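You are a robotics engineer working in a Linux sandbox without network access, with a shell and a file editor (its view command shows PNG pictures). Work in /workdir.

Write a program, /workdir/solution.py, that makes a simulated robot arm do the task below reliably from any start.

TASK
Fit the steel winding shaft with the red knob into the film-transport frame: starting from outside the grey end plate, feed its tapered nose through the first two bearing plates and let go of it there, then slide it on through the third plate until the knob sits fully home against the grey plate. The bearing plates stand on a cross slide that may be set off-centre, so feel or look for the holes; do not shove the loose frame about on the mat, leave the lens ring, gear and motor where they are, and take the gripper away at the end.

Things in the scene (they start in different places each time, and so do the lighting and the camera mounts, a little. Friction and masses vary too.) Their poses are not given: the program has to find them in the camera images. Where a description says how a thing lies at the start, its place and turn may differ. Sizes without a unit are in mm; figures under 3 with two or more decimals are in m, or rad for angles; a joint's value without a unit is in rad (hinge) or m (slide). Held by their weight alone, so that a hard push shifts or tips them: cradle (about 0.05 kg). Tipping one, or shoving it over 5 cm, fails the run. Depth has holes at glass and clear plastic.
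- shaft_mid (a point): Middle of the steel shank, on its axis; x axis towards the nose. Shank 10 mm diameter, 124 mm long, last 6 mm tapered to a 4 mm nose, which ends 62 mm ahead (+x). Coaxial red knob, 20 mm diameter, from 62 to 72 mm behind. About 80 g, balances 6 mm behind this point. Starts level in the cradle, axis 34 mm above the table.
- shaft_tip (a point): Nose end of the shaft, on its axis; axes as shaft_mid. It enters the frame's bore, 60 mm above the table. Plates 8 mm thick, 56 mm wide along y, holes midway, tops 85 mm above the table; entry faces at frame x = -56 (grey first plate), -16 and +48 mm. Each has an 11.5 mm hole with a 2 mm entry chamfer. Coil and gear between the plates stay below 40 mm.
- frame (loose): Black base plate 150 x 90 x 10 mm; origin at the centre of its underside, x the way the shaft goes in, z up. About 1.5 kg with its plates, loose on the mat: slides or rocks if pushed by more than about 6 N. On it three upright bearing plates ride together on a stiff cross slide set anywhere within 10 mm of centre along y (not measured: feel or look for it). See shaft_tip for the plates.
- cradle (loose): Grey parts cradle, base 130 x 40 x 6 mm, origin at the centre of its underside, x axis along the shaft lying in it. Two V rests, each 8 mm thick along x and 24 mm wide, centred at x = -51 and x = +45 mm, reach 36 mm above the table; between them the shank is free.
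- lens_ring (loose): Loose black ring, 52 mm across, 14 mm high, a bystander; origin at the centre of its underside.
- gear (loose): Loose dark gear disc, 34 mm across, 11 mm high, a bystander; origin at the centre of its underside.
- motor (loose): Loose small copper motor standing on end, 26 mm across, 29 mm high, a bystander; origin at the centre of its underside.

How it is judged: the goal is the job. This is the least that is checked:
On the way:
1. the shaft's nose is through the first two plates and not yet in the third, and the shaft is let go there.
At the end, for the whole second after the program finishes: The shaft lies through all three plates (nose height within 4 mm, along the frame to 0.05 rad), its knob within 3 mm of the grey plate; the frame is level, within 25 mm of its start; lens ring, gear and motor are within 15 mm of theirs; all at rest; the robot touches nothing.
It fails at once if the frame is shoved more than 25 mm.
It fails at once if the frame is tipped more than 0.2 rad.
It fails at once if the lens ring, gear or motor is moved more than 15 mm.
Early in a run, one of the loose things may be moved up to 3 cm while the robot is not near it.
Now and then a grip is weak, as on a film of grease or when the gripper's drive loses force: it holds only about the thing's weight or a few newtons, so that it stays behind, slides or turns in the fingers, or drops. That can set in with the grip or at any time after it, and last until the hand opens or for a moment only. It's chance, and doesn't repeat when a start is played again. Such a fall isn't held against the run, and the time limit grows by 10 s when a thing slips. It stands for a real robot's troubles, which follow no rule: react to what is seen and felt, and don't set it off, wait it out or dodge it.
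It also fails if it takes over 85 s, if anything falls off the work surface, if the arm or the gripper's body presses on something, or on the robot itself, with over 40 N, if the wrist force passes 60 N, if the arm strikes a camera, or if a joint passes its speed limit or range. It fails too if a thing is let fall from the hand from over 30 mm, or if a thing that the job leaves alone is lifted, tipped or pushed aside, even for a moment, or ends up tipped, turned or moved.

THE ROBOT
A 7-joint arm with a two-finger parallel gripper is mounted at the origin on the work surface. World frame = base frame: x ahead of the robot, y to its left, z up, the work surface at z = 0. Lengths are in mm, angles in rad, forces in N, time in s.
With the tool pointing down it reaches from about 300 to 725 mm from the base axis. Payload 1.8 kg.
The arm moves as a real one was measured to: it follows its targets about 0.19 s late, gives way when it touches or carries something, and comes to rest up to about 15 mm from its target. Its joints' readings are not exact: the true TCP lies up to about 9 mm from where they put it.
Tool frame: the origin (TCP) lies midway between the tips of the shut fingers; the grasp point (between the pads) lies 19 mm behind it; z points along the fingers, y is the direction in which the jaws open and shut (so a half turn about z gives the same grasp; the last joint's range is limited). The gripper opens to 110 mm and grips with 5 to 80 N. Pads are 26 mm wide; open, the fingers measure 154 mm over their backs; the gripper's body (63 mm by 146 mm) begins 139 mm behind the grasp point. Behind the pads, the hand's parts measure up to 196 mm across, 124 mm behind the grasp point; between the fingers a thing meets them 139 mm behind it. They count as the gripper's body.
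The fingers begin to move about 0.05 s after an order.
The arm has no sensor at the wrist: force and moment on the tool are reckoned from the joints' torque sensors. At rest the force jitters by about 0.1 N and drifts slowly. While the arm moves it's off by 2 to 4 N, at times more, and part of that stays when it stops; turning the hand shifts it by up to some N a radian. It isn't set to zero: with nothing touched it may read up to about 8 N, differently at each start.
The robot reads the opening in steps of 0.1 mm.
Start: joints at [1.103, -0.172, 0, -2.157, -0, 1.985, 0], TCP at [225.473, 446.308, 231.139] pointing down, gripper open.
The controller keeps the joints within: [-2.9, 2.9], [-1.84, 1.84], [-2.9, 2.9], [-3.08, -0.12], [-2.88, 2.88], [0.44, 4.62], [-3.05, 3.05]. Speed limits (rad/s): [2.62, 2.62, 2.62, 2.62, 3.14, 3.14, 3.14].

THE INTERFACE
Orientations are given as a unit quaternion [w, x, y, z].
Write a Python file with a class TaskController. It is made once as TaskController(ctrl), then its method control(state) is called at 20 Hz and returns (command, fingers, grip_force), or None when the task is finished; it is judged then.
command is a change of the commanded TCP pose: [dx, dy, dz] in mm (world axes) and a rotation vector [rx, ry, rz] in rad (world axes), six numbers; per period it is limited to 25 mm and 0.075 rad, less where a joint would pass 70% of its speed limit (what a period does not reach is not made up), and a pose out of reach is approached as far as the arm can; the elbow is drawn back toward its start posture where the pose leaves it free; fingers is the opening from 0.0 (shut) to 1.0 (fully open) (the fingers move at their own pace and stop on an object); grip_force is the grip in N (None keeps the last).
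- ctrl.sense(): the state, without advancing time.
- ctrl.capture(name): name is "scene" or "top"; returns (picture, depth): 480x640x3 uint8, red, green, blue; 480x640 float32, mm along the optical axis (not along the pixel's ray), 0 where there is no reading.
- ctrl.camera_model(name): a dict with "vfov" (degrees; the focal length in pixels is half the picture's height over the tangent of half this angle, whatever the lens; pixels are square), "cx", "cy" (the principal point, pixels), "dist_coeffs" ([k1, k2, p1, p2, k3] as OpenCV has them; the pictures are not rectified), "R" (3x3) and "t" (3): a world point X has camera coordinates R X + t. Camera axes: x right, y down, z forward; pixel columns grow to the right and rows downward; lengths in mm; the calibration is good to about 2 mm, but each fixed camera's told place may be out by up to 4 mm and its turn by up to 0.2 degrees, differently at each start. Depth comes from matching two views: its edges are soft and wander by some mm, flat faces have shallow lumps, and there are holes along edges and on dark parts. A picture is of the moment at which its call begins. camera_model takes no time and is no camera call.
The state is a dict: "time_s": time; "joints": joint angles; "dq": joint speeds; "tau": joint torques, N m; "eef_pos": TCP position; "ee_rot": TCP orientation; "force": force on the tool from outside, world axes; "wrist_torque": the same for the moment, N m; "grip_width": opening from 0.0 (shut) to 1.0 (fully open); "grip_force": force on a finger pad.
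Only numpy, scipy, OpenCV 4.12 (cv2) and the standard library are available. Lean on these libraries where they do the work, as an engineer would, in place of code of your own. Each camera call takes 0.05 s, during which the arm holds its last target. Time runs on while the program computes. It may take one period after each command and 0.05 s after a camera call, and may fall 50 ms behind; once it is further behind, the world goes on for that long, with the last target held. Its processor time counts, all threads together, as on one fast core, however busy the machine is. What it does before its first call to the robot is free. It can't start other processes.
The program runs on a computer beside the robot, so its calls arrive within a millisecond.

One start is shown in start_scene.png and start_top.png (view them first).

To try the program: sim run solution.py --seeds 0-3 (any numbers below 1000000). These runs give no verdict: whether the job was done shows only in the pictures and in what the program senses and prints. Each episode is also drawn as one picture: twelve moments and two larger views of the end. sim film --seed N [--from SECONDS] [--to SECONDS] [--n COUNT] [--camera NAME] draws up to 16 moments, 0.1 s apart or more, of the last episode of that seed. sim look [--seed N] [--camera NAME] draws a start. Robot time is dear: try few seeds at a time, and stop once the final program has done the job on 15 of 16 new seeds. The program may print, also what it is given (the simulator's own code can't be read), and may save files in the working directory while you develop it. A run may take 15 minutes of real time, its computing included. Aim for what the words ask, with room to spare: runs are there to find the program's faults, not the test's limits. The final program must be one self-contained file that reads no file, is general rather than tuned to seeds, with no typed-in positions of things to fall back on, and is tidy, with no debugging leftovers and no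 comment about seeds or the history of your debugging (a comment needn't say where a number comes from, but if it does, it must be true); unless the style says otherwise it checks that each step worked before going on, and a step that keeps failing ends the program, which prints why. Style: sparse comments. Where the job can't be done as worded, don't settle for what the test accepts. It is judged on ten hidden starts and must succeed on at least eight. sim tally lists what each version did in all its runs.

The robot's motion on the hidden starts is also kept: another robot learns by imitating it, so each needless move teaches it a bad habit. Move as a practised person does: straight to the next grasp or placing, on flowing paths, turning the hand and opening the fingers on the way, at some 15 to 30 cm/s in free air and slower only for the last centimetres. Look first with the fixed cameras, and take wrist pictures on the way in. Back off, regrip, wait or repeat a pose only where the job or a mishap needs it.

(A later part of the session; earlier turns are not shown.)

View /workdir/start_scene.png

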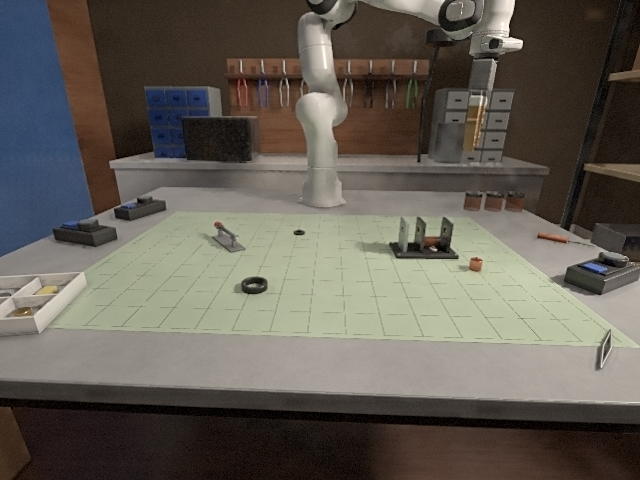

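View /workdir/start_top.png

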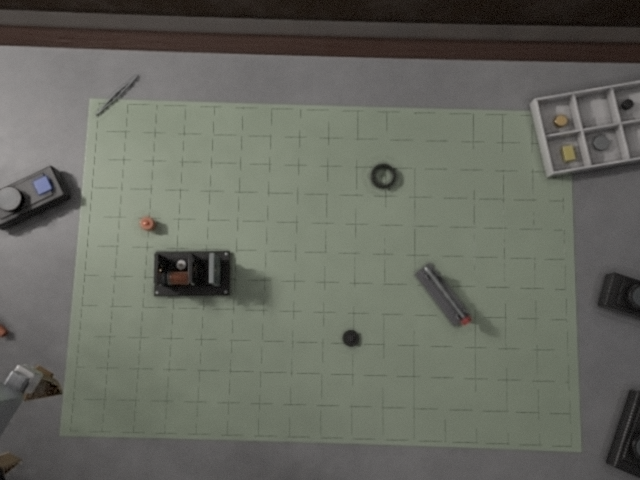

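```bash
cd /workdir && cat -n solution.py | sed -n 1,470p
```

```bash
cd /workdir && cat -n solution.py | sed -n 470,1000p
```

```bash
cd /workdir && cat devtail.py an.py; ls -t | head -40; sim tally
```

```text
     1	"""Fit the winding shaft into the film-transport frame.
     2	
     3	Edge models of the hand, frame and shaft are matched to both fixed cameras in one Kalman filter, which also
     4	tracks the errors of the joint readings and the camera mounts. A friction-compensating servo follows blended paths.
     5	"""
     6	import itertools
     7	from collections import deque
     8	
     9	import cv2
    10	import numpy as np
    11	from scipy import ndimage
    12	from scipy.spatial import ConvexHull
    13	from scipy.spatial.transform import Rotation
    14	
    15	PERIOD = 0.05
    16	UP = np.array([0.0, 0.0, 1.0])
    17	
    18	# Franka arm: modified DH rows (a, d, alpha in quarter turns)
    19	DH = ((0, 333, 0), (0, 0, -1), (0, 316, 1), (82.5, 0, 1), (-82.5, 384, -1), (0, 0, 1), (88, 0, 1))
    20	FLANGE, TOOL = 107.0, 348.3
    21	READING_ERROR = np.array([-0.8, 2.3, -1.3, -5.0, 22.0, -6.0, -9.0]) / 1000
    22	WRIST_REACH = (240.0, 670.0)
    23	STROKE, PAD = 110.0, 13.0
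    24	
    25	PLATE_FACES = np.array([-56.0, -16.0, 48.0])
    26	BORE_Z, PLATE_TOP = 60.0, 85.0
    27	NOSE, KNOB, KNOB_BACK, REST_Z = 62.0, -67.0, -72.0, 34.0
    28	THROUGH_TWO, HOME = 48.0, 124.0  # depths of the nose behind the entry face
    29	
    30	GRASP_AT, GRASP_DEPTH, OPENING, GRIP = -24.0, 17.0, 34.0, 40.0
    31	STANDOFF = 14.0
    32	
    33	# Filter state. Frame: x, y, yaw, slide. Loose shaft: x, y, z, yaw, tilt. Held shaft: grasp place, depth, tilt.
    34	JOINTS, FRAME, LOOSE, HELD = np.arange(7), np.arange(19, 23), np.arange(23, 28), np.arange(28, 31)
    35	MOUNT = {"top": np.arange(7, 13), "scene": np.arange(13, 19)}
    36	
    37	
    38	class Failure(Exception):
    39	    pass
    40	
    41	
    42	def unit(v):
    43	    return v / (np.linalg.norm(v, axis=-1, keepdims=True) + 1e-12)
    44	
    45	
    46	def pose(position, yaw=0.0, tilt=0.0):
    47	    """A positive tilt dips the x axis."""
    48	    c, s, ct, st = np.cos(yaw), np.sin(yaw), np.cos(tilt), np.sin(tilt)
    49	    x, y, z = position
    50	    return np.array([[c * ct, -s, c * st, x], [s * ct, c, s * st, y], [-st, 0, ct, z], [0, 0, 0, 1]])
    51	
    52	
    53	def moved(transform, points):
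    54	    return np.asarray(points, float) @ transform[:3, :3].T + transform[:3, 3]
    55	
    56	
    57	def links(joints):
    58	    frames, transform = [], np.eye(4)
    59	    for (a, d, quarter), c, s in zip(DH, np.cos(joints), np.sin(joints)):
    60	        ca, sa = 1 - abs(quarter), quarter
    61	        transform = transform @ np.array(
    62	            [[c, -s, 0, a], [s * ca, c * ca, -sa, -sa * d], [s * sa, c * sa, ca, ca * d], [0, 0, 0, 1]])
    63	        frames.append(transform)
    64	    return np.array(frames)
    65	
    66	
    67	def hand_pose(joints):
    68	    """At the TCP, with z up the fingers and y the jaws' direction."""
    69	    return links(joints)[-1] @ pose((0, 0, TOOL)) @ np.diag([1, -1, -1, 1])
    70	
    71	
    72	def jacobian(frames, length):
    73	    axes, origins = frames[:, :3, 2], frames[:, :3, 3]
    74	    return np.vstack([np.cross(axes, origins[-1] + length * axes[-1] - origins).T / 1000, axes.T])
    75	
    76	
    77	def twist(a, b):
    78	    """From pose b to pose a, in m and rad."""
    79	    return np.r_[(a[:3, 3] - b[:3, 3]) / 1000, Rotation.from_matrix(a[:3, :3] @ b[:3, :3].T).as_rotvec()]
    80	
    81	
    82	def box(low, high):
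    83	    return np.array(list(itertools.product(*zip(low, high))), float)
    84	
    85	
    86	def lathe(*sections, sides=16):
    87	    angles = np.arange(sides) * 2 * np.pi / sides
    88	    return np.concatenate([np.c_[np.full(sides, x), r * np.cos(angles), r * np.sin(angles)] for x, r in sections])
    89	
    90	
    91	SHAFT = [lathe((KNOB_BACK, 10), (-62, 10)), lathe((-62, 5), (56, 5), (NOSE, 2))]
    92	CRADLE_BASE = box((-65, -20, -REST_Z), (65, 20, 6 - REST_Z))
    93	FRAME_BASE = box((-75, -45, 0), (75, 45, 10))
    94	PLATES = [box((face, -28, 10), (face + 8, 28, PLATE_TOP)) for face in PLATE_FACES]
    95	SLIDE_GEAR = moved(pose((20, -14, 13.5), 0, np.pi / 2), lathe((0, 10), (0.3, 10), sides=20))
    96	WRIST_CAP = moved(pose((86.7, 74.7, 0), np.pi / 2 - 0.2), lathe((0, 34), (0.3, 34), sides=32))
    97	HAND_BODY = box((-22.9, -72.7, 158.6), (22.9, 72.7, 230.2))
    98	FINGER = np.array([(x, y, z) for x in (-12.5, 12.5)
    99	                   for y, z in ((0.25, 0), (1.9, 0), (22.1, 40), (35.7, 80), (40, 120), (0.25, 120))])
   100	FINGER_MOUNT = box((-12.9, 12.1, 120.6), (12.9, 42.8, 142.9))
   101	
   102	
   103	def hand_solids(transform, width):
   104	    jaws = [(part + (0, width / 2, 0)) * (1, side, 1) for part in (FINGER, FINGER_MOUNT) for side in (1, -1)]
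   105	    return [moved(transform, part) for part in [HAND_BODY] + jaws]
   106	
   107	
   108	def frame_pose(x):
   109	    return pose((*x[FRAME[:2]], 0), x[FRAME[2]])
   110	
   111	
   112	def base_solids(x):
   113	    return [moved(frame_pose(x), FRAME_BASE)]
   114	
   115	
   116	def slide_solids(x):
   117	    slide = frame_pose(x) @ pose((0, x[FRAME[3]], 0))
   118	    return [moved(slide, part) for part in PLATES + [SLIDE_GEAR]]
   119	
   120	
   121	def frame_solids(x):
   122	    return base_solids(x) + slide_solids(x)
   123	
   124	
   125	def bore_pose(x):
   126	    return frame_pose(x) @ pose((PLATE_FACES[0], x[FRAME[3]], BORE_Z))
   127	
   128	
   129	def loose_pose(x):
   130	    return pose(x[LOOSE[:3]], *x[LOOSE[3:]])
   131	
   132	
   133	def loose_solids(x):
   134	    return [moved(loose_pose(x), part) for part in SHAFT]
   135	
   136	
   137	def cradled_solids(x):
   138	    return loose_solids(x) + [moved(loose_pose(x), CRADLE_BASE)]
   139	
   140	
   141	def held_pose(x, side):
   142	    """The shaft in the hand's frame; side is 1 if the nose points along the hand's x axis, else -1."""
   143	    place, depth, tilt = x[HELD]
   144	    return pose((0, 0, depth), np.pi * (side < 0), tilt) @ pose((-place, 0, 0))
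   145	
   146	
   147	def pierces(points, rays, planes, margin, both_ways):
   148	    rate = rays @ planes[:, :3].T + 1e-12
   149	    t = (margin - points @ planes[:, :3].T - planes[:, 3]) / rate
   150	    enter, leave = np.where(rate < 0, t, -np.inf).max(1), np.where(rate > 0, t, np.inf).min(1)
   151	    return leave > (enter if both_ways else np.maximum(enter, 0))
   152	
   153	
   154	def visible_edges(solids, screens, eye, creases):
   155	    """Samples on the outline of convex solids, each as two corner indices and the share between them."""
   156	    hulls = [ConvexHull(solid) for solid in solids]
   157	    ends, first = [], 0
   158	    for hull in hulls:
   159	        normals = hull.equations[:, :3]
   160	        facing = normals @ eye + hull.equations[:, 3] > 0
   161	        border = ~facing[hull.neighbors]
   162	        if creases:
   163	            sharp = (normals[hull.neighbors] * normals[:, None]).sum(2) < 0.5
   164	            border |= sharp & (hull.neighbors > np.arange(len(normals))[:, None])
   165	        face, side = np.nonzero(facing[:, None] & border)
   166	        ends.append(first + np.c_[hull.simplices[face, side - 1], hull.simplices[face, side - 2]])
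   167	        first += len(hull.points)
   168	    ends, corners = np.concatenate(ends), np.concatenate(solids)
   169	    a, b = corners[ends[:, 0]], corners[ends[:, 1]]
   170	    lengths = np.linalg.norm(np.cross(b - a, unit(a - eye)), axis=1)
   171	    counts = (lengths / np.clip(lengths.sum() / 90, 2, 4) + 0.7).astype(int)
   172	    share = np.concatenate([(np.arange(n) + 0.5) / max(n, 1) for n in counts])[:, None]
   173	    ends = np.repeat(ends, counts, 0)
   174	    points = corners[ends[:, 0]] * (1 - share) + corners[ends[:, 1]] * share
   175	    rays = unit(eye - points)
   176	    clear = np.ones(len(points), bool)
   177	    for hull in hulls:
   178	        clear &= ~pierces(points, rays, hull.equations, -0.05, not creases)
   179	    for screen in screens:
   180	        clear &= ~pierces(points, rays, ConvexHull(screen).equations, 3.0, False)
   181	    return ends[clear], share[clear]
   182	
   183	
   184	def sample(image, pixels, method=cv2.INTER_LINEAR):
   185	    grid = np.ascontiguousarray(pixels, np.float32)
   186	    return cv2.remap(image, grid, None, method, borderMode=cv2.BORDER_REPLICATE)
   187	
   188	
   189	class View:
   190	    """One picture, with its camera and the robot's state at that moment."""
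   191	
   192	    def __init__(self, name, model, state, picture, depth):
   193	        focal = picture.shape[0] / 2 / np.tan(np.radians(model["vfov"]) / 2)
   194	        self.matrix = np.array([[focal, 0, model["cx"]], [0, focal, model["cy"]], [0, 0, 1]])
   195	        self.distortion = np.asarray(model["dist_coeffs"], float)
   196	        self.rotation = np.asarray(model["R"], float)
   197	        self.eye = -self.rotation.T @ np.asarray(model["t"], float)
   198	        self.name, self.rgb, self.depth = name, picture.astype(np.float32), depth
   199	        self.joints, self.width = state["joints"], state["grip_width"] * STROKE
   200	
   201	    def project(self, points):
   202	        local = (np.reshape(points, (-1, 3)) - self.eye) @ self.rotation.T
   203	        pixels = cv2.projectPoints(local, np.zeros(3), np.zeros(3), self.matrix, self.distortion)[0]
   204	        return pixels.reshape(*np.shape(points)[:-1], 2)
   205	
   206	    def rays(self, pixels):
   207	        flat = cv2.undistortPoints(np.reshape(pixels, (-1, 1, 2)).astype(float), self.matrix, self.distortion)[:, 0]
   208	        return np.c_[flat, np.ones(len(flat))] @ self.rotation
   209	
   210	    def at_height(self, pixels, z):
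   211	        rays = self.rays(pixels)
   212	        return self.eye + rays * ((np.reshape(z, (-1, 1)) - self.eye[2]) / rays[:, 2:])
   213	
   214	    def redness(self):
   215	        r, g, b = cv2.split(cv2.GaussianBlur(self.rgb, (0, 0), 1.0))
   216	        return (r - g - 2 * np.abs(g - b)) / (r + 25)
   217	
   218	    def matness(self):
   219	        """1 on the green mat, in light or shade, and 0 on grey, black or red things."""
   220	        r, g, b = cv2.split(cv2.GaussianBlur(self.rgb, (0, 0), 0.8))
   221	        green = g - (np.minimum(r, g) + b) / 2
   222	        hue = green / (g + 15)
   223	        usual_hue, usual_green = (np.percentile(image[::8, ::8], 75) for image in (hue, green))
   224	        return np.clip(np.minimum(hue / usual_hue, 1.6 * green / usual_green), 0, 1)
   225	
   226	
   227	class Edges:
   228	    """A model's visible edge points in a view, linearised about the filter state x."""
   229	
   230	    def __init__(self, view, model, x, free, screens=(), creases=False):
   231	        mount = MOUNT[view.name]
   232	
   233	        def corners(state):
   234	            points = np.concatenate(model(state))
   235	            return points + state[mount[:3]] + np.cross(state[mount[3:]], points - view.eye)
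   236	
   237	        def between(values):
   238	            return values[..., ends[:, 0], :] * (1 - share) + values[..., ends[:, 1], :] * share
   239	
   240	        ends, share = visible_edges(model(x), screens, view.eye, creases)
   241	        world = np.array([corners(x)] + [corners(x + 1e-4 * step) for step in np.eye(len(x))[free]])
   242	        image = view.project(world)
   243	        pixels = between(image)
   244	        u, v = np.round(pixels[0]).astype(int).T
   245	        rows, columns = view.depth.shape
   246	        depth = view.depth[v.clip(0, rows - 1), u.clip(0, columns - 1)]
   247	        keep = (u > 4) & (u < columns - 5) & (v > 4) & (v < rows - 5)
   248	        keep &= (depth == 0) | (depth > (between(world[0]) - view.eye) @ view.rotation[2] - 110)
   249	        self.view, self.x, self.count = view, x, keep.sum()
   250	        self.usable = self.count >= max(20, 0.5 * len(keep))
   251	        self.pixels = pixels[0, keep]
   252	        self.along = unit(image[0, ends[keep, 1]] - image[0, ends[keep, 0]])
   253	        self.normal = self.along[:, ::-1] * (1, -1)
   254	        self.flow = np.zeros((len(x), self.count, 2))
   255	        self.flow[free] = (pixels[1:, keep] - self.pixels) / 1e-4
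   256	        self.slopes = (self.flow * self.normal).sum(2).T
   257	
   258	    def search(self, covariance, image):
   259	        """Try a grid over the three least certain directions; gives the state that matches best."""
   260	        values, vectors = np.linalg.eigh(covariance)
   261	        root = vectors * np.sqrt(np.maximum(values, 0))
   262	        _, spread, directions = np.linalg.svd(self.slopes @ root / np.sqrt(self.count), full_matrices=False)
   263	        spread = spread[:3] + 1e-9
   264	        cell = max(0.5, (np.prod(5.6 * spread + 0.5) / 6000) ** (1 / 3))
   265	        axes = [np.arange(-n, n + 1) * cell for n in (2.8 * spread / cell).astype(int)]
   266	        grid = np.stack(np.meshgrid(*axes), -1).reshape(-1, 3)
   267	        grid = grid[np.linalg.norm(grid / spread, axis=1) < 3.3]
   268	        basis = root @ directions[:3].T / spread
   269	        some = slice(None, None, 1 + self.count * len(grid) // 300000)
   270	        flow = np.tensordot(basis.T, self.flow[:, some], 1)
   271	        pixels = (self.pixels[some] + np.tensordot(grid, flow, 1)).astype(np.float32)
   272	        low = np.maximum(np.min(pixels.reshape(-1, 2).T.copy(), 1).astype(int) - 3, 0)
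   273	        high = np.max(pixels.reshape(-1, 2).T.copy(), 1).astype(int) + 5
   274	        patch = np.atleast_3d(image)[low[1]:high[1], low[0]:high[0]]
   275	        gx, gy = (np.atleast_3d(cv2.Sobel(patch, -1, k, 1 - k, scale=1 / 8)) for k in (1, 0))
   276	        tensor = np.dstack([(gx * gx).mean(2), (gx * gy).mean(2), (gy * gy).mean(2)])
   277	        nx, ny = self.normal[some].T.astype(np.float32)
   278	        power = np.einsum("gpk,kp->gp", sample(tensor, pixels - low), np.array([nx * nx, 2 * nx * ny, ny * ny]))
   279	        score = np.tanh(np.sqrt(np.maximum(power, 0)) / 15).mean(1) - 0.004 * ((grid / spread) ** 2).sum(1)
   280	        return self.x + basis @ grid[score.argmax()]
   281	
   282	    def refine(self, mean, covariance):
   283	        """A robust Kalman update; also gives the share of points that found their edge."""
   284	        offsets = np.arange(-4, 4.01, 0.25)
   285	        grid = self.pixels[:, None] + offsets[:, None] * self.normal[:, None]
   286	        profile = sum(sample(self.view.rgb, grid + k * self.along[:, None], cv2.INTER_CUBIC) for k in (-0.7, 0, 0.7))
   287	        rise = ndimage.gaussian_filter1d(profile, 1.5, axis=1, order=1, mode="nearest") * 4 / 3
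   288	        contrast = np.sqrt((rise ** 2).mean(2))
   289	        left, middle, right = contrast[:, :-2], contrast[:, 1:-1], contrast[:, 2:]
   290	        peaks = np.sqrt(middle) * (middle >= left) * (middle > right)
   291	        places = offsets[1:-1] + 0.125 * (left - right) / np.minimum(left - 2 * middle + right, -1e-6)
   292	        expected = np.zeros(self.count)
   293	        for gate in (1.5, 1.2, 1.0, 0.8, 0.8):
   294	            merit = peaks * np.exp(-0.5 * ((offsets[1:-1] - expected[:, None]) / gate) ** 2)
   295	            best = np.arange(self.count), merit.argmax(1)
   296	            found = np.where(merit[best] > 0, places[best], 9)
   297	            strength = np.clip((middle[best] - 2) / 12, 0, 1)
   298	            weight = strength / (0.6 + (found - expected) ** 2 / (0.6 * gate ** 2)) ** 2
   299	            # Each picture has errors of its own: a small shift, and edges creeping towards their dark side.
   300	            rows = np.c_[self.slopes, 0.15 * self.normal, 0.3 * np.sign(rise[:, 1:-1][best].sum(1))]
   301	            prior = np.eye(rows.shape[1])
   302	            prior[:-3, :-3] = covariance
   303	            posterior = np.linalg.solve(np.eye(len(prior)) + prior @ (rows.T * weight) @ rows, prior)
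   304	            start = np.r_[mean - self.x, 0, 0, 0]
   305	            step = start + posterior @ (rows.T * weight) @ (found - rows @ start)
   306	            expected = rows @ step
   307	        support = np.mean(strength * (np.abs(found - expected) < 0.6))
   308	        return self.x + step[:-3], (posterior + posterior.T)[:-3, :-3] / 2, support
   309	
   310	
   311	def pixels_of(mask):
   312	    return np.argwhere(mask)[:, ::-1]
   313	
   314	
   315	def disc(size):
   316	    return cv2.getStructuringElement(cv2.MORPH_ELLIPSE, (size, size))
   317	
   318	
   319	def rough_frame(top, mat):
   320	    """Middle and yaw of the three plates, from the heights in the depth picture."""
   321	    pixels = pixels_of(mat & (top.depth > 0))[::2]
   322	    height = top.rays(pixels)[:, 2] * top.depth[pixels[:, 1], pixels[:, 0]]
   323	    height -= np.median(height)
   324	    points = top.at_height(pixels, PLATE_TOP)[(height > 55) & (height < 110)]
   325	    if len(points) < 50:
   326	        return None
   327	    middle = np.median(points, 0)
   328	    points = points[np.linalg.norm(points - middle, axis=1) < 110] - middle
   329	    places = np.arange(-100, 101)
   330	    comb = np.exp(-0.5 * ((places[:, None] - PLATE_FACES - 4) / 5) ** 2).sum(1)
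   331	    yaws = np.linspace(-np.pi, np.pi, 150, endpoint=False)
   332	    along = points[:, :2] @ [np.cos(yaws), np.sin(yaws)]
   333	    match = np.array([np.correlate(np.histogram(a, len(places), (-100.5, 100.5))[0], comb, "same") for a in along.T])
   334	    yaw, place = np.unravel_index(match.argmax(), match.shape)
   335	    if match.max() < 0.5 * len(points):
   336	        return None
   337	    across = np.percentile(points @ pose(middle, yaws[yaw])[:3, 1], (4, 96)).mean()
   338	    return np.r_[moved(pose(middle, yaws[yaw]), (places[place], across, 0))[:2], yaws[yaw]]
   339	
   340	
   341	class Tracker:
   342	    """Knows where the hand, the frame and the shaft are."""
   343	
   344	    def __init__(self):
   345	        mount = [2.5] * 3 + [0.002] * 3
   346	        self.x = np.r_[READING_ERROR, np.zeros(24)]
   347	        self.covariance = np.diag(np.r_[0.003, 0.003, 0.003, 0.003, 0.006, 0.004, 0.008, mount, mount, np.zeros(12)] ** 2)
   348	        self.cradled = True
   349	        self.mat = self.clearance = self.first_view = None
   350	
   351	    def assume(self, indices, values, sigma):
   352	        self.x = self.x.copy()
   353	        self.x[indices] = values
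   354	        self.covariance = self.loosened(indices, sigma)
   355	
   356	    def loosened(self, indices, sigma):
   357	        covariance = self.covariance.copy()
   358	        covariance[indices] = covariance[:, indices] = 0
   359	        covariance[indices, indices] = np.square(sigma)
   360	        return covariance
   361	
   362	    def hand(self, joints):
   363	        return hand_pose(joints + self.x[JOINTS])
   364	
   365	    def hand_screens(self, view):
   366	        return hand_solids(self.hand(view.joints), view.width)
   367	
   368	    def update(self, view, model, free, least, image=None, **options):
   369	        """Match a model and keep the result if enough of its edges were found."""
   370	        free = np.r_[free, MOUNT[view.name]]
   371	        edges = Edges(view, model, self.x, free, **options)
   372	        if not edges.usable:
   373	            return 0.0
   374	        start = edges.search(self.covariance, view.rgb if image is None else image)
   375	        edges = Edges(view, model, start, free, **options)
   376	        if not edges.usable:
   377	            return 0.0
   378	        x, covariance, support = edges.refine(self.x, self.covariance)
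   379	        if support >= least:
   380	            self.x, self.covariance = x, covariance
   381	        return support
   382	
   383	    def check(self, view, model, free, sigma, tolerance, image=None, **options):
   384	        """Whether a thing is "there" within tolerance pixels, has "moved" (and is found anew), is "missing" or "hidden"."""
   385	        edges = Edges(view, model, self.x, free, **options)
   386	        if not edges.usable:
   387	            return "hidden"
   388	        wide = np.zeros_like(self.covariance)
   389	        wide[free, free] = np.square(sigma)
   390	        support = edges.refine(self.x, 0 * wide)[2]
   391	        best = Edges(view, model, edges.search(wide, view.rgb if image is None else image), free, **options)
   392	        if best.usable:
   393	            x, covariance, best_support = best.refine(self.x, wide)
   394	            displacement = np.sqrt(np.mean((edges.slopes @ (x - self.x)) ** 2))
   395	            if displacement > tolerance and best_support > max(0.45, support - 0.03):
   396	                self.assume(free, x[free], np.sqrt(np.diag(covariance)[free]) + 0.02 * np.array(sigma))
   397	                return "moved"
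   398	        return "there" if support > 0.33 else "missing"
   399	
   400	    def see_hand(self, view):
   401	        def model(x):
   402	            joints = view.joints + x[JOINTS]
   403	            if view.name == "top":
   404	                return [moved(links(joints)[5], WRIST_CAP)]
   405	            return hand_solids(hand_pose(joints), view.width)
   406	
   407	        self.covariance[JOINTS, JOINTS] += 0.0001 ** 2
   408	        return self.update(view, model, JOINTS, 0.6 if view.name == "top" else 0.4)
   409	
   410	    def survey(self, top, scene):
   411	        matness = top.matness()
   412	        green = (matness > 0.6) & (top.rgb[..., 0] < 1.08 * top.rgb[..., 1])
   413	        green = cv2.morphologyEx(green.astype(np.uint8), cv2.MORPH_OPEN, disc(5))
   414	        outlines = cv2.findContours(green, cv2.RETR_EXTERNAL, cv2.CHAIN_APPROX_SIMPLE)[0]
   415	        mat = cv2.fillConvexPoly(np.zeros_like(green), cv2.convexHull(max(outlines, key=cv2.contourArea)), 1)
   416	        self.mat, self.first_view = cv2.erode(mat, disc(7)) > 0, top
   417	        self.clearance = cv2.distanceTransform(green, cv2.DIST_L2, 3) * top.eye[2] / top.matrix[0, 0]
   418	        frame = rough_frame(top, self.mat)
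   419	        if frame is None:
   420	            return "the frame"
   421	        self.assume(FRAME, np.r_[frame, 0], (10, 10, 0.11, 0))
   422	        base = Edges(top, base_solids, self.x, FRAME)
   423	        self.assume(FRAME, base.search(self.covariance, top.rgb)[FRAME], (4, 4, 0.03, 4.2))
   424	        if self.update(top, base_solids, FRAME, 0.5, screens=slide_solids(self.x)) < 0.5:
   425	            return "the frame's edges"
   426	        # The bright gear rides on the cross slide and shows its setting more clearly than the dark plates.
   427	        gear = Edges(top, lambda x: slide_solids(x)[-1:], self.x, FRAME[3:])
   428	        self.assume(FRAME[3:], gear.search(self.covariance, top.rgb)[FRAME[3:]], [1.5])
   429	        self.update(top, slide_solids, FRAME, 0.2, creases=True)
   430	        if self.update(scene, frame_solids, FRAME, 0.5) < 0.5 or abs(self.x[FRAME[3]]) > 12:
   431	            return "the bearing plates"
   432	
   433	        knob = self.find_knob(top)
   434	        if knob is None:
   435	            return "the knob"
   436	        cv2.fillConvexPoly(matness, cv2.convexHull(top.project(np.concatenate(frame_solids(self.x))).astype(np.int32)), 1)
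   437	        base = np.mgrid[-60:61:10, -18:19:6, 6 - REST_Z:7 - REST_Z].reshape(3, -1).T
   438	        yaws, cover = self.sweep(top, matness, top.at_height(knob, REST_Z)[0], 0.0, base)
   439	        self.assume_from_knob(top.at_height(knob, REST_Z)[0], yaws[cover.argmin()], 0.0, (4, 4, 0.3, 0.04, 0.002))
   440	        support = self.update(top, cradled_solids, LOOSE, 0.15, image=150 * matness)
   441	        support += self.update(scene, cradled_solids, LOOSE, 0.45, screens=frame_solids(self.x))
   442	        return None if support > 0.6 else "the cradle's edges"
   443	
   444	    def find_knob(self, top):
   445	        redness = top.redness() * self.mat
   446	        _, peak, _, (u, v) = cv2.minMaxLoc(redness)
   447	        if peak < 0.1:
   448	            return None
   449	        labels, _ = ndimage.label(redness > peak / 2)
   450	        return pixels_of(labels == labels[v, u]).mean(0)
   451	
   452	    @staticmethod
   453	    def sweep(top, matness, knob, tilt, points):
   454	        """How much mat shows at the shaft's points, for each heading about the knob."""
   455	        yaws = np.linspace(-np.pi, np.pi, 150, endpoint=False)
   456	        world = np.array([moved(pose(knob, yaw, tilt), points - (KNOB, 0, 0)) for yaw in yaws])
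   457	        return yaws, sample(matness, top.project(world)).mean(1)
   458	
   459	    def assume_from_knob(self, knob, yaw, tilt, sigma):
   460	        self.assume(LOOSE, np.r_[moved(pose(knob, yaw, tilt), (-KNOB, 0, 0)), yaw, tilt], sigma)
   461	
   462	    def find_stray_shaft(self, top, scene):
   463	        pixel = self.find_knob(top)
   464	        if pixel is None:
   465	            return False
   466	        ray = top.at_height(pixel, np.arange(10, 100, 1.0))
   467	        redness = sample(scene.redness(), scene.project(ray)[None])[0]
   468	        knob = ray[redness.argmax()] if redness.max() > 0.1 else ray[0]
   469	        if knob[2] < 14:
   470	            knob = ray[0]
```

```text
   470	            knob = ray[0]
   471	        matness = top.matness()
   472	        axis = np.mgrid[-50:60:6, 0:1, 0:1].reshape(3, -1).T
   473	        before, trials = (self.x, self.covariance), []
   474	        for tilt in np.arcsin((knob[2] - np.array([5, 20, REST_Z, BORE_Z])) / 124):
   475	            yaws, cover = self.sweep(top, matness, knob, tilt, axis)
   476	            cover -= 0.4 * self.sweep(top, matness, knob, tilt, np.r_[axis + (0, 11, 0), axis - (0, 11, 0)])[1]
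   477	            dips = np.flatnonzero(cover == ndimage.minimum_filter1d(cover, 9, mode="wrap"))
   478	            for yaw in yaws[dips[np.argsort(cover[dips])[:2]]]:
   479	                self.x, self.covariance = before
   480	                self.assume_from_knob(knob, yaw, tilt, (2, 2, 1.5, 0.06, 0.03))
   481	                support = self.update(top, loose_solids, LOOSE, 0)
   482	                support += self.update(scene, loose_solids, LOOSE, 0.3, screens=frame_solids(self.x))
   483	                trials.append((support, self.x[LOOSE]))
   484	        support, found = max(trials, key=lambda trial: trial[0])
   485	        self.x, self.covariance = before
   486	        self.assume(LOOSE, found, (1, 1, 1, 0.02, 0.02))
   487	        self.cradled = False
   488	        return support > 0.6
   489	
   490	    def check_frame(self, view):
   491	        return self.check(view, frame_solids, FRAME[:3], (13, 13, 0.08), 0.35,
   492	                          screens=self.hand_screens(view), creases=view.name == "top")
   493	
   494	    def check_loose(self, view):
   495	        top = view.name == "top"
   496	        return self.check(view, cradled_solids if self.cradled else loose_solids, LOOSE[[0, 1, 3]], (13, 13, 0.1),
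   497	                          0.45 if self.cradled and not top else 0.9, 150 * view.matness() if top else None,
   498	                          screens=self.hand_screens(view) + frame_solids(self.x))
   499	
   500	    def check_held(self, view, side, tolerance):
   501	        hand = self.hand(view.joints)
   502	        return self.check(view, lambda x: [moved(hand @ held_pose(x, side), part) for part in SHAFT],
   503	                          HELD, (6, 3, 0.12), tolerance, screens=self.hand_screens(view) + frame_solids(self.x))
   504	
   505	    def stayed_behind(self, view):
   506	        knob = view.project(moved(loose_pose(self.x), [(KNOB, 0, 0)]))
   507	        return sample(view.redness(), knob[None]).item() > 0.1 and self.check_loose(view) == "there"
   508	
   509	    def free_spot(self, near):
   510	        spots = np.mgrid[350:650:20, -400:400:20, 0:1].reshape(3, -1).T.astype(float)
   511	        room = sample(self.clearance, self.first_view.project(spots)[None])[0]
   512	        room = np.minimum(room, np.linalg.norm(spots - frame_pose(self.x)[:3, 3], axis=1) - 100)
   513	        cost = np.linalg.norm(spots - near, axis=1) + 20 * np.maximum(110 - room, 0)
   514	        return spots[np.argmin(cost + 20 * np.maximum(np.linalg.norm(spots, axis=1) - 620, 0))]
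   515	
   516	
   517	class Servo:
   518	    """Turns a reference pose into commands, allowing for the arm's lag, softness and joint friction."""
   519	
   520	    LEAD = 0.1
   521	    STIFFNESS = np.diag([40.0, 30, 50, 25, 35, 25, 10]), np.diag([360.0] * 3 + [11] * 3)
   522	    DAMPING = np.diag([5.0, 7.4, 6.2, 6.2, 3.7, 2.5, 1.2]), np.diag([39.0] * 3 + [1.5] * 3)
   523	    FRICTION = np.array([0.85, 0.85, 0.6, 0.61, 0.73, 0.61, 0.27])
   524	    BIAS = np.array([0, -0.6, -0.33, -0.29, 0.04, -0.12, 0])
   525	    WINDUP = np.array([0.003] * 3 + [0.009] * 3)
   526	
   527	    def __init__(self, state):
   528	        self.target = hand_pose(state["joints"])
   529	        self.integral, self.error, self.sliding = np.zeros(6), np.zeros(6), np.zeros(7)
   530	        self.load, self.firm = 0.0, True
   531	
   532	    def command(self, state, hand, references, pausing):
   533	        """references: the wanted hand poses LEAD from now and one and two periods before that."""
   534	        velocity = twist(references[0], references[1]) / PERIOD
   535	        acceleration = (velocity - twist(references[1], references[2]) / PERIOD) / PERIOD
   536	        joints, speeds = state["joints"], state["dq"]
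   537	        frames = links(joints)
   538	        tool, flange = jacobian(frames, TOOL), jacobian(frames, FLANGE)
   539	        inverse = np.linalg.pinv(tool)
   540	        null = np.eye(7) - inverse @ tool
   541	        self.error = error = twist(references[2], hand)
   542	        slowness = velocity - 0.06 * acceleration - tool @ speeds
   543	
   544	        wanted = inverse @ (velocity + 4 * error + 0.14 * slowness + 0.035 * acceleration)
   545	        wanted += 0.75 * null @ speeds - 0.21 * null[2] * joints[2]
   546	        self.sliding += 0.6 * (np.tanh(wanted / 0.01) - self.sliding)
   547	        stiffness, damping = (own + flange.T @ cartesian @ flange for own, cartesian in (self.STIFFNESS, self.DAMPING))
   548	        torque = damping @ (inverse @ velocity + null @ speeds) + self.FRICTION * self.sliding
   549	        torque += self.BIAS + self.load * tool[2]
   550	        if self.firm:
   551	            self.integral += 2.5 * PERIOD * np.clip(error, -self.WINDUP, self.WINDUP)
   552	            self.integral = np.clip(self.integral, -7 * self.WINDUP, 7 * self.WINDUP)
   553	
   554	        step = twist(references[0], self.target) + twist(hand_pose(joints), hand)
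   555	        step += tool @ np.linalg.solve(stiffness, torque) + 0.015 * acceleration + pausing * PERIOD / 2 * velocity
   556	        step += 0.7 * error + 0.065 * slowness + self.integral
   557	        step /= max(1, np.linalg.norm(step[:3]) / 0.0245, np.linalg.norm(step[3:]) / 0.073)
   558	        step[:3] *= 1000
   559	        self.target[:3, 3] += step[:3]
   560	        self.target[:3, :3] = Rotation.from_rotvec(step[3:]).as_matrix() @ self.target[:3, :3]
   561	        return step
   562	
   563	
   564	def ease(time, duration, ramp):
   565	    """Share of a move done: steady speed between two cosine ramps."""
   566	    def run_up(t):
   567	        t = np.maximum(t, 0)
   568	        return np.where(t < ramp, (t - ramp / np.pi * np.sin(np.pi * t / ramp)) / 2, t - ramp / 2)
   569	
   570	    ramp = min(ramp, duration / 2)
   571	    time = np.clip(time, 0, duration)
   572	    return (run_up(time) - run_up(time - duration + ramp)) / (duration - ramp)
   573	
   574	
   575	def timing(change, speed=260.0):
   576	    """Duration and ramp of a move in (x, y, z, yaw, tilt)."""
   577	    distance, angle = np.linalg.norm(change[:3]), np.linalg.norm(change[3:])
   578	    cruise = max(distance / speed, angle / 1.15)
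   579	    ramp = np.clip(max(np.sqrt(distance / 220), np.sqrt(angle / 2)), 0.4, 0.85)
   580	    return max(cruise, ramp) + ramp, ramp
   581	
   582	
   583	class Path:
   584	    """The hand's reference (x, y, z, yaw, tilt) as a sum of overlapping smooth moves."""
   585	
   586	    def __init__(self, hand):
   587	        self.goal = np.r_[hand[:3, 3], np.arctan2(hand[1, 0], hand[0, 0]), 0]
   588	        self.moves, self.end = [], 0.0
   589	
   590	    def add(self, change, start, duration, ramp=1.0):
   591	        self.moves = [move for move in self.moves if move[1] + move[2] > start - 20] + [(change, start, duration, ramp)]
   592	        self.goal = self.goal + change
   593	        self.end = max(self.end, start + duration)
   594	
   595	    def at(self, time):
   596	        return self.goal - sum(change * (1 - ease(time - start, duration, ramp))
   597	                               for change, start, duration, ramp in self.moves if start + duration > time)
   598	
   599	    def brake(self, time, duration):
   600	        here = self.at(time)
   601	        change = (here - self.at(time - 0.01)) / 0.01 * duration
   602	        self.goal, self.moves, self.end = here - change / 2, [], time
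   603	        self.add(change, time - duration, 2 * duration)
   604	
   605	
   606	def wrist_strain(hand):
   607	    """How far the wrist would be outside the arm's easy reach."""
   608	    axis = hand[:3, 2]
   609	    top = hand[:3, 3] + TOOL * axis
   610	    outward = top * (1, 1, 0)
   611	    reach = np.linalg.norm(top - DH[6][0] * unit(outward - axis * (outward @ axis)) - DH[0][1] * UP)
   612	    return max(WRIST_REACH[0] - reach, reach - WRIST_REACH[1], 0)
   613	
   614	
   615	class TaskController:
   616	    def __init__(self, ctrl):
   617	        self.ctrl, self.state = ctrl, ctrl.sense()
   618	        self.tracker, self.servo = Tracker(), Servo(self.state)
   619	        self.path = Path(self.hand())
   620	        self.opening, self.grip = STROKE, GRIP
   621	        self.side, self.pausing = 1, False
   622	        self.holding, self.slipped, self.known_grip = False, False, (0.0, 0.0)
   623	        self.moments = deque(maxlen=10)
   624	        self.first_place = None
   625	        self.job = self.run()
   626	
   627	    def control(self, state):
   628	        self.state, self.pausing = state, False
   629	        self.moments.append(np.array(state["wrist_torque"]))
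   630	        if self.holding:
   631	            width, force = self.known_grip
   632	            self.slipped |= abs(self.width - width) > 0.5 or abs(state["grip_force"] - force) > 0.3 * GRIP
   633	        try:
   634	            next(self.job)
   635	        except StopIteration:
   636	            return None
   637	        except Failure as failure:
   638	            print(f"Stopped: {failure}.")
   639	            return None
   640	        self.state = self.ctrl.sense()
   641	        points = [self.path.at(self.now - k * PERIOD) for k in range(3)]
   642	        references = [pose(point[:3], *point[3:]) for point in points]
   643	        return self.servo.command(self.state, self.hand(), references, self.pausing), self.opening / STROKE, self.grip
   644	
   645	    @property
   646	    def now(self):
   647	        return self.state["time_s"] + Servo.LEAD
   648	
   649	    @property
   650	    def width(self):
   651	        return self.state["grip_width"] * STROKE
   652	
   653	    @property
   654	    def dropped(self):
   655	        return self.holding and self.width < 1.2
   656	
   657	    def hand(self):
   658	        return self.tracker.hand(self.state["joints"])
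   659	
   660	    def in_bore(self, point):
   661	        return moved(np.linalg.inv(bore_pose(self.tracker.x)), point)
   662	
   663	    def nose(self):
   664	        return self.in_bore(moved(self.hand() @ held_pose(self.tracker.x, self.side), (NOSE, 0, 0)))
   665	
   666	    def nose_is_in(self):
   667	        depth, *across = self.nose()
   668	        return -STANDOFF / 2 < depth < HOME and np.linalg.norm(across) < 12
   669	
   670	    def note_grip(self):
   671	        self.slipped, self.known_grip = False, (self.width, self.state["grip_force"])
   672	
   673	    def capture(self, name):
   674	        state = self.ctrl.sense()
   675	        view = View(name, self.ctrl.camera_model(name), state, *self.ctrl.capture(name))
   676	        self.state = self.ctrl.sense()
   677	        return view
   678	
   679	    def look(self, name, hand=True):
   680	        self.pausing = True
   681	        yield
   682	        view = self.capture(name)
   683	        if hand:
   684	            self.tracker.see_hand(view)
   685	            yield
   686	        return view
   687	
   688	    def until(self, time):
   689	        while self.now < time:
   690	            yield
   691	
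   692	    def carrying_until(self, time):
   693	        while self.now < time and not self.slipped:
   694	            yield
   695	        return not self.slipped
   696	
   697	    def settle(self):
   698	        yield from self.until(self.path.end + Servo.LEAD)
   699	
   700	    def shift(self, change, speed=260.0, delay=0.0):
   701	        change = np.pad(np.asarray(change, float), (0, 5 - len(change)))
   702	        self.path.add(change, self.now + delay, *timing(change, speed))
   703	
   704	    def aim(self, goal):
   705	        """Blend a corrected goal into the moves under way."""
   706	        change = goal - self.path.goal
   707	        if np.linalg.norm(change * (1, 1, 1, 100, 100)) > 0.2:
   708	            self.shift(change, 120)
   709	
   710	    def hand_goal(self, shaft, held, yaw_near):
   711	        """The path point at which a shaft held as given has this pose."""
   712	        place, depth, tilt = held
   713	        heading, lean = np.arctan2(shaft[1, 0], shaft[0, 0]), -np.arcsin(shaft[2, 0]) - tilt
   714	        position = moved(shaft, (place, 0, 0)) - depth * pose(UP, heading, lean)[:3, 2]
   715	        yaw = heading + np.pi * (self.side < 0)
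   716	        return np.r_[position, yaw + 2 * np.pi * np.round((yaw_near - yaw) / (2 * np.pi)), self.side * lean]
   717	
   718	    def bore_goal(self, depth, held, offset=(0, 0)):
   719	        shaft = bore_pose(self.tracker.x) @ pose((depth - NOSE, *offset))
   720	        return self.hand_goal(shaft, held, self.path.goal[3])
   721	
   722	    def unwound(self, goal):
   723	        """The same pose with the yaw that keeps the last joint in its range."""
   724	        turns = np.round((np.arctan2(goal[1], goal[0]) - goal[3]) / (2 * np.pi))
   725	        return goal + (0, 0, 0, 2 * np.pi * turns, 0)
   726	
   727	    def travel(self, goal, floor):
   728	        """Rise, cross and sink in one flow, clear of the frame and above floor; gives the crossing's start and duration."""
   729	        start = self.path.goal
   730	        across = (goal - start) * (1, 1, 0, 1, 1)
   731	        duration, ramp = timing(across)
   732	        times = np.arange(0, duration + PERIOD, PERIOD)
   733	        shares = ease(times, duration, ramp)
   734	        body = np.array([(x, y, 0) for x in (-PAD, PAD) for y in (-35, 0, 35)])
   735	        if self.holding:
   736	            body = np.r_[body, moved(held_pose(self.tracker.x, self.side), np.outer(np.linspace(-72, 62, 8), (1, 0, 0)))]
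   737	        to_bore = np.linalg.inv(bore_pose(self.tracker.x))
   738	        local = np.array([moved(to_bore @ pose(p[:3], *p[3:]), body) for p in start + shares[:, None] * across])
   739	        gap = np.linalg.norm(np.maximum(np.abs(local[..., :2] - (56, 0)) - (56, 28), 0), axis=2).min(1)
   740	        sweep = np.linalg.norm(across[:2]) + 80 * abs(across[3])
   741	        needed = np.maximum(floor, PLATE_TOP + 25 - 2.5 * np.maximum(gap - 15, 0))
   742	        needed = np.minimum(needed, start[2] + 4 * sweep * shares)
   743	        needed = np.minimum(needed, goal[2] + 4 * sweep * (1 - shares))
   744	        top = max(needed.max(), start[2], goal[2])
   745	        up, down = np.eye(5)[2] * (top - start[2]), np.eye(5)[2] * (goal[2] - top)
   746	        rise, sink = timing(up, 200), timing(down, 120)
   747	        delays = np.arange(0, duration + rise[0], PERIOD)
   748	        early = next((d for d in delays if np.all(start[2] + up[2] * ease(times + d, *rise) > needed - 3)), rise[0])
   749	        late = next((d for d in delays if d + sink[0] >= duration
   750	                     and np.all(top + down[2] * ease(times - d, *sink) > needed - 3)), duration)
   751	        begin = self.now + early
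   752	        self.path.add(up, self.now, *rise)
   753	        self.path.add(across, begin, duration, ramp)
   754	        self.path.add(down, begin + late, *sink)
   755	        return begin, duration
   756	
   757	    def plan_grasp(self):
   758	        """Choose the hand's side and lean so that both the grasp and the insertion lie within reach."""
   759	        shaft = loose_pose(self.tracker.x)
   760	        height = moved(shaft, (GRASP_AT, 0, 0))[2]
   761	        tilt, entry = self.tracker.x[LOOSE[4]], bore_pose(self.tracker.x) @ pose((-STANDOFF - NOSE, 0, 0))
   762	        options = []
   763	        for self.side, lean in itertools.product((1, -1), np.arange(0, 0.41, 0.025)):
   764	            depth = min(GRASP_DEPTH, height - 1.0 - PAD * abs(np.sin(lean + tilt)))
   765	            held = np.array([GRASP_AT, depth, -lean])
   766	            grasp, insert = (self.unwound(self.hand_goal(target, held, 0)) for target in (shaft, entry))
   767	            cost = 30 * lean + 0.3 * abs(grasp[3] - self.path.goal[3]) + abs(insert[3] - grasp[3])
   768	            for point in (grasp, insert):
   769	                cost += wrist_strain(pose(point[:3], *point[3:]))
   770	                cost += 100 * max(abs(np.arctan2(point[1], point[0]) - point[3]) - 2.75, 0)
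   771	            options.append((cost, self.side, held, grasp))
   772	        _, self.side, held, grasp = min(options, key=lambda option: option[0])
   773	        return held, grasp
   774	
   775	    def pick(self):
   776	        """Grasp the loose shaft; gives whether it is between the fingers."""
   777	        tracker = self.tracker
   778	        held, grasp = self.plan_grasp()
   779	        hover = np.array([0, 0, 45, 0, 0])
   780	
   781	        def goal():
   782	            return self.hand_goal(loose_pose(tracker.x), held, grasp[3])
   783	
   784	        begin, duration = self.travel(grasp + hover, 65)
   785	        self.opening, self.grip = OPENING, GRIP
   786	        if duration > 2:
   787	            for share, name in ((0.2, "scene"), (0.35, "top"), (0.48, "scene"), (0.6, "top")):
   788	                yield from self.until(begin + share * duration)
   789	                view = yield from self.look(name)
   790	                if name == "top":
   791	                    tracker.check_loose(view)
   792	                    self.aim(goal() + hover)
   793	        for _ in range(4):
   794	            yield from self.until(self.path.end - 0.85)
   795	            found = tracker.check_loose((yield from self.look("scene")))
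   796	            self.aim(goal() + hover)
   797	            if found in ("there", "hidden"):
   798	                break
   799	            yield from self.settle()
   800	        else:
   801	            return False
   802	        self.shift(-hover, 70, max(self.path.end - self.now - 0.6, 0))
   803	        yield from self.until(self.path.end - 0.5)
   804	        yield from self.look("scene")
   805	        self.aim(goal())
   806	        deadline = self.path.end + 1.5
   807	        while self.now < self.path.end or (np.linalg.norm(self.servo.error[:3]) > 0.0012 and self.now < deadline):
   808	            yield
   809	
   810	        self.opening, self.servo.firm = 0.0, False
   811	        closed = self.now + 0.4
   812	        tracker.check_frame((yield from self.look("top", hand=False)))
   813	        yield from self.until(closed)
   814	        self.servo.firm = True
   815	        if not 2 < self.width < 13:
   816	            return False
   817	        local = np.linalg.inv(self.hand() @ pose((0, 0, 0), np.pi * (self.side < 0))) @ loose_pose(tracker.x)
   818	        place = -local[0, 3] / local[0, 0]
   819	        tracker.assume(HELD, (place, moved(local, (place, 0, 0))[2], -np.arcsin(local[2, 0])), (1, 1, 0.005))
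   820	        self.holding, self.servo.load = True, 0.8
   821	        self.note_grip()
   822	        return True
   823	
   824	    def feed_depth(self):
   825	        """As deep as the fingers can carry the nose before they near the grey plate."""
   826	        place, depth, tilt = self.tracker.x[HELD]
   827	        lean = -tilt
   828	        front = PAD / np.cos(lean) + max((PLATE_TOP - BORE_Z) * np.tan(lean), -depth * np.tan(lean))
   829	        return min(NOSE - place - front - 5, 75)
   830	
   831	    def grip_is_usable(self):
   832	        _, depth, tilt = self.tracker.x[HELD]
   833	        return depth > 2 and -0.45 < tilt < 0.3 and self.feed_depth() > THROUGH_TWO + 6
   834	
   835	    def inspect(self, tolerance):
   836	        """Look at the hand, the held shaft and the frame; gives what became of the shaft."""
   837	        view = yield from self.look("scene")
   838	        found = self.tracker.check_held(view, self.side, tolerance)
   839	        yield
   840	        self.tracker.check_frame(view)
   841	        return found
   842	
   843	    def regain(self):
   844	        """After a mishap, wait for the shaft to lie still in the fingers; gives whether it can be used."""
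   845	        unsure = False
   846	        for _ in range(4):
   847	            yield from self.settle()
   848	            if self.dropped:
   849	                return False
   850	            unsure |= self.slipped
   851	            self.note_grip()
   852	            found = yield from self.inspect(0.8)
   853	            if found == "hidden" and unsure and not self.nose_is_in():
   854	                x, y, _, yaw, _ = self.path.goal
   855	                self.shift((0, 0, 0, np.copysign(0.5, np.arctan2(y, x) - yaw)))
   856	            elif found in ("there", "hidden") and not self.slipped:
   857	                return self.grip_is_usable()
   858	        return False
   859	
   860	    def approach(self):
   861	        """Bring the nose before the grey plate; gives whether the shaft kept its place in the fingers."""
   862	        def goal():
   863	            return self.bore_goal(-STANDOFF, self.tracker.x[HELD])
   864	
   865	        begin, duration = self.travel(self.unwound(goal()), 65)
   866	        if duration > 1.5:
   867	            if not (yield from self.carrying_until(begin + 0.3 * duration)):
   868	                return False
   869	            self.tracker.check_frame((yield from self.look("top")))
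   870	            self.aim(goal())
   871	        for time in (begin + 0.55 * duration, self.path.end - 0.8):
   872	            if not (yield from self.carrying_until(time)) or (yield from self.inspect(1.6)) in ("moved", "missing"):
   873	                return False
   874	            self.aim(goal())
   875	        return (yield from self.carrying_until(self.path.end - 0.15))
   876	
   877	    def carry(self):
   878	        yield from self.leave_bore()
   879	        for _ in range(4):
   880	            if (yield from self.approach()):
   881	                return True
   882	            self.path.brake(self.now, 0.4)
   883	            if not (yield from self.regain()):
   884	                break
   885	        return False
   886	
   887	    def press(self, end, most):
   888	        """Move along the bore until the end time, unless over most newtons resist; gives whether it stopped short."""
   889	        along, across = bore_pose(self.tracker.x)[:3, :2].T
   890	        rest = np.mean(self.moments, 0)
   891	        while self.now < end:
   892	            # The wrist moment shows a force at the fingertips with less noise than the force reading does.
   893	            resistance = min((self.moments[k] - rest) @ across for k in (-1, -2)) / ((TOOL - FLANGE) / 1000)
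   894	            lag = 1000 * self.servo.error[:3] @ along
   895	            early_slip = self.holding and self.slipped and self.nose()[0] < 0
   896	            if resistance > most or lag > 2 * most or early_slip or self.dropped:
   897	                self.path.brake(self.now, 0.05)
   898	                self.path.add(np.r_[-(max(lag, 0) + 2) * along, 0, 0], self.now, 0.3)
   899	                return True
   900	            yield
   901	        return False
   902	
   903	    def mind_frame(self):
   904	        place = self.tracker.x[FRAME[:2]]
   905	        if self.first_place is None:
   906	            self.first_place = place
   907	        if np.linalg.norm(place - self.first_place) > 15:
   908	            raise Failure("the frame keeps being pushed along the mat")
   909	
   910	    def feed(self):
   911	        """Pass the nose through two plates, feeling around the hole if it is blocked; gives whether it is through."""
   912	        tracker = self.tracker
   913	        for attempt, offset in enumerate(((0, 0), (0, 0), (3.5, 0), (-3.5, 0), (0, 3.5), (0, -3.5))):
   914	            self.mind_frame()
   915	            if attempt:
   916	                depth = self.nose()[0]
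   917	                self.servo.firm = depth < 0
   918	                self.shift(self.bore_goal(depth, tracker.x[HELD], np.array(offset) / (1 + (depth > 0))) - self.path.goal)
   919	                yield from self.settle()
   920	            change = self.bore_goal(self.feed_depth(), tracker.x[HELD], offset) - self.path.goal
   921	            self.path.add(change, self.now, np.linalg.norm(change[:3]) / 33 + 0.4, 0.4)
   922	            yield from self.until(self.now + 0.4)
   923	            self.servo.firm = False
   924	            yield from self.press(self.path.end - 0.25, 2.4)
   925	            view = yield from self.look("scene", hand=False)
   926	            if self.slipped:
   927	                tracker.check_held(view, self.side, 1.6)
   928	            if tracker.check_frame(view) == "missing":
   929	                raise Failure("the frame is no longer where it was")
   930	            yield from self.until(self.path.end - 0.05)
   931	            if self.nose()[0] > THROUGH_TWO + 4:
   932	                return True
   933	            self.shift(-7 * bore_pose(tracker.x)[:3, 0])
   934	            if not (yield from self.regain()):
   935	                break
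   936	        return False
   937	
   938	    def let_go(self):
   939	        self.opening, self.holding, self.servo.load = OPENING, False, 0.0
   940	        yield from self.until(self.now + 0.2)
   941	        self.servo.firm = True
   942	
   943	    def push_home(self):
   944	        """Pass back over the knob, shut the fingers behind it and push until it meets the grey plate."""
   945	        tracker = self.tracker
   946	        lean = max(-tracker.x[HELD[2]], 0)
   947	        pushing = np.array([KNOB_BACK - PAD / np.cos(lean) - 10 * np.tan(lean), 14, -lean])
   948	
   949	        def pushed_to():
   950	            return self.in_bore(moved(self.hand(), pushing[1] * UP))[0] - pushing[0] + NOSE
   951	
   952	        depth = self.nose()[0]
   953	        yield from self.let_go()
   954	        for gap in (9, 21, 33):
   955	            self.opening, self.grip = OPENING, 20.0
   956	            self.shift(self.bore_goal(depth - gap, pushing) - self.path.goal, 150)
   957	            while pushed_to() > depth - gap + 5 and self.now < self.path.end + 1:
   958	                yield
   959	            self.opening = 0.0
   960	            yield from self.until(self.now + 0.28)
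   961	            if self.width < 5:
   962	                break
   963	        else:
   964	            raise Failure("the fingers could not shut behind the knob")
   965	        for _ in range(3):
   966	            self.mind_frame()
   967	            direction = bore_pose(tracker.x)[:3, 0]
   968	            self.shift(self.bore_goal(HOME - 9, pushing) - self.path.goal, 55)
   969	            slow = self.path.end
   970	            self.path.add(np.r_[15 * direction, 0, 0], slow - 0.45, 1.55, 0.35)
   971	            yield from self.until(self.now + 0.4)
   972	            stopped = (yield from self.press(slow + 0.1, 2.8)) or (yield from self.press(self.path.end + 0.3, 1.8))
   973	            depth = pushed_to()
   974	            if stopped and abs(depth - HOME) < 2.5:
   975	                return
   976	            self.shift(-8 * direction)
   977	            yield from self.settle()
   978	            tracker.check_frame((yield from self.look("scene")))
   979	        raise Failure(f"the knob did not come home (nose {depth:.0f} mm in, {HOME:.0f} mm wanted)")
   980	
   981	    def withdraw(self):
   982	        self.shift(-35 * bore_pose(self.tracker.x)[:3, 0], 150)
   983	        self.shift(110 * UP, 200, 0.15)
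   984	        yield from self.settle()
   985	
   986	    def leave_bore(self):
   987	        if self.nose_is_in():
   988	            self.shift(-(self.nose()[0] + STANDOFF) * bore_pose(self.tracker.x)[:3, 0], 50)
   989	            yield from self.settle()
   990	        self.servo.firm = True
   991	
   992	    def lay_down(self):
   993	        """Draw a shaft that has turned in the fingers down onto free mat, nose first, and let go of it."""
   994	        heading = self.path.goal[3] + np.pi * (self.side < 0)
   995	        back = -pose(UP, heading)[:3, 0]
   996	        spot = self.tracker.free_spot(self.hand()[:3, 3] * (1, 1, 0))
   997	        self.travel(np.r_[spot - 50 * back + 115 * UP, self.path.goal[3], 0], 180)
   998	        while self.now < self.path.end and not self.dropped:
   999	            yield
  1000	        if self.dropped:
```

```text

import pickle,os
np.set_printoptions(precision=2,suppress=True,linewidth=200)
Base=TaskController
class TaskController(Base):
    def __init__(s,c):
        s.L=[];s.P=[];s.ph='';s.ev=[];Base.__init__(s,c);s.id='%d'%abs(c.camera_model('top')['t'][1]*100)
        T=s.tracker
        def wrap(n):
            f=getattr(T,n)
            def g(v,*a,**k):
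                x0=T.x.copy();r=f(v,*a,**k);s.ev.append((round(s.state['time_s'],2),n,v.name,r))
                if r in('moved','missing',False) or n=='find_stray_shaft': print(s.ev[-1],(T.x-x0)[19:],T.x[19:] if n=='find_stray_shaft' else '')
                return r
            setattr(T,n,g)
        for n in('see_hand','check_frame','check_loose','check_held','find_stray_shaft'):wrap(n)
        def phase(n):
            f=getattr(s,n)
            def g(*a):
                s.ph=n;t=s.state['time_s'];r=yield from f(*a);s.ev.append((round(t,2),n,round(s.state['time_s'],2),r))
                if n=='press' or r is False:print(s.ev[-1],'depth %.1f'%s.nose()[0])
                return r
            setattr(s,n,g)
        for n in('pick','carry','feed','press','push_home','withdraw','regain','lay_down','find_again'):phase(n)
    def capture(s,n):
        v=Base.capture(s,n);s.P.append((s.state['time_s'],n,dict(joints=v.joints,grip_width=v.width/110),cv2.imencode('.png',v.rgb.astype(np.uint8))[1],v.depth.astype(np.uint16),s.tracker.x.copy(),s.side,s.holding));return v
    def fault(s,r):
        if not FAULT: return r
        k=int(s.id)%len(FAULT) if not isinstance(FAULT,dict) else s.id
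        ph,delay,dur,w=FAULT[k];now=s.state['time_s']
        if s.ph==ph and not hasattr(s,'t0'): s.t0=now;print('fault',FAULT[k],'at',round(now+delay,2))
        if hasattr(s,'t0') and 0<=now-s.t0-delay<dur: return r[0],w/110,r[2]
        return r
    def control(s,st):
        r=Base.control(s,st)
        s.L.append(dict(st=s.state,ph=s.ph,err=s.servo.error.copy(),I=s.servo.integral.copy(),hand=s.hand(),bore=bore_pose(s.tracker.x),held=held_pose(s.tracker.x,s.side),cmd=r and r[0],side=s.side))
        if r is None:
            s.capture('scene');s.capture('top')
            print('id',s.id,'frame',s.tracker.x[FRAME],'held',s.tracker.x[HELD],'dq',s.tracker.x[:7]*1e3)
            d=dict(L=s.L,ev=s.ev,m={n:s.ctrl.camera_model(n) for n in('top','scene')},cov=s.tracker.covariance)
            pickle.dump(d,open(f'/workdir/data/r{s.id}.pkl','wb'));pickle.dump(s.P[:30]+s.P[30:][-12:],open(f'/workdir/data/p{s.id}.pkl','wb'))
            return None
        return s.fault(r)
import pickle,sys
from solution import *
from plot import plot
def views(i):
    d=pickle.load(open(f'data/r{i}.pkl','rb'))
    return d,[(t,View(n,d['m'][n],st,cv2.imdecode(im,1),de.astype(np.float32)),x,side,h) for t,n,st,im,de,x,side,h in pickle.load(open(f'data/p{i}.pkl','rb'))]
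def zoom(v,c,S=5,W=400,H=300):
    u,w=v.project(np.array([c]))[0]
    return cv2.warpAffine(np.clip(v.rgb[...,::-1]*1.35,0,255).astype(np.uint8),np.array([[S,0,W/2-u*S],[0,S,H/2-w*S]]),(W,H),flags=cv2.INTER_CUBIC)
if __name__=='__main__':
  pan=[];rows=[]
  for i in sys.argv[1:]:
    d,V=views(i);L=d['L'];t=np.array([l['st']['time_s'] for l in L]);B=L[-1]['bore'];E=np.array([l['err'] for l in L])*1000
    F=np.array([l['st']['force'] for l in L]);F=(F-F[[l['ph'] for l in L].index('feed')] if any(l['ph']=='feed' for l in L) else F)@B[:3,:3]
    P=np.array([l['hand'][:3,3] for l in L]);sp=np.linalg.norm(np.gradient(P,t,axis=0),axis=1)
    pan+=[(i+' err',t,E[:,:3]@B[:3,:3],(-5,5)),('F',t,F,(-8,8)),('speed z w',t,np.c_[sp,P[:,2],[l['st']['grip_width']*110 for l in L]],(0,320))]
    sc=[v for v in V if v[1].name=='scene'][-5:];row=[]
    for tt,v,x,side,h in sc:
        c=moved(bore_pose(x),(-20 if tt<t[-1]-.5 else 40,0,0)) if tt>sc[0][0] else hand_pose(v.joints)[:3,3]
        im=zoom(v,c,3.6);cv2.putText(im,'%s %.1f'%(i,tt),(3,15),0,.5,(255,0,0),2);row.append(im)
    rows.append(np.hstack(row))
  plot(pan,H=160);cv2.imwrite('z1.png',np.vstack(rows))
o1
pics
data
o2
o3
o4
f4.py
f3.py
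f2.py
f1.py
solution.py
z1.png
z.png
t15.py
dev.py
rp4.py
t13.py
t18.py
t17.py
t16.py
devtail.py
t14.py
t12.py
an.py
rp3.py
rp2.py
rp.py
X.npy
bundle.py
est.py
salv.py
t11.py
ex2.py
t10.py
bench.py
z0.png
t9.py
t8.py
kin.py
t7.py
version 1, grab.py: 10 runs, on seeds 0-9; peak wrist force 0 N, highest fall 0 mm, largest shift of a thing to be left alone 0 mm
version 2, ex1.py: 2 runs, on seeds 0-1; peak wrist force 2 N, highest fall 0 mm, largest shift of a thing to be left alone 16 mm
version 3, ex2.py: 4 runs, on seeds 5-8; peak wrist force 2 N, highest fall 0 mm, largest shift of a thing to be left alone 11 mm
version 4, dev.py: 4 runs, on seeds 0-3; peak wrist force 5 N, highest fall 0 mm, largest shift of a thing to be left alone 3 mm
version 5, dev.py: 4 runs, on seeds 25,39,41,46; peak wrist force 4 N, highest fall 38 mm, largest shift of a thing to be left alone 101 mm
version 6, dev.py: 4 runs, on seeds 7,41,43,46; peak wrist force 4 N, highest fall 0 mm, largest shift of a thing to be left alone 2 mm
version 7, f4.py: 1 runs, on seeds 103; peak wrist force 3 N, highest fall 9 mm, largest shift of a thing to be left alone 18 mm
version 8, f3.py: 1 runs, on seeds 102; peak wrist force 11 N, highest fall 62 mm, largest shift of a thing to be left alone 52 mm
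version 9, f2.py: 1 runs, on seeds 101; peak wrist force 4 N, highest fall 56 mm, largest shift of a thing to be left alone 4 mm
version 10, f1.py: 1 runs, on seeds 100; peak wrist force 4 N, highest fall 0 mm, largest shift of a thing to be left alone 2 mm
The program as it stands hasn't run.
```

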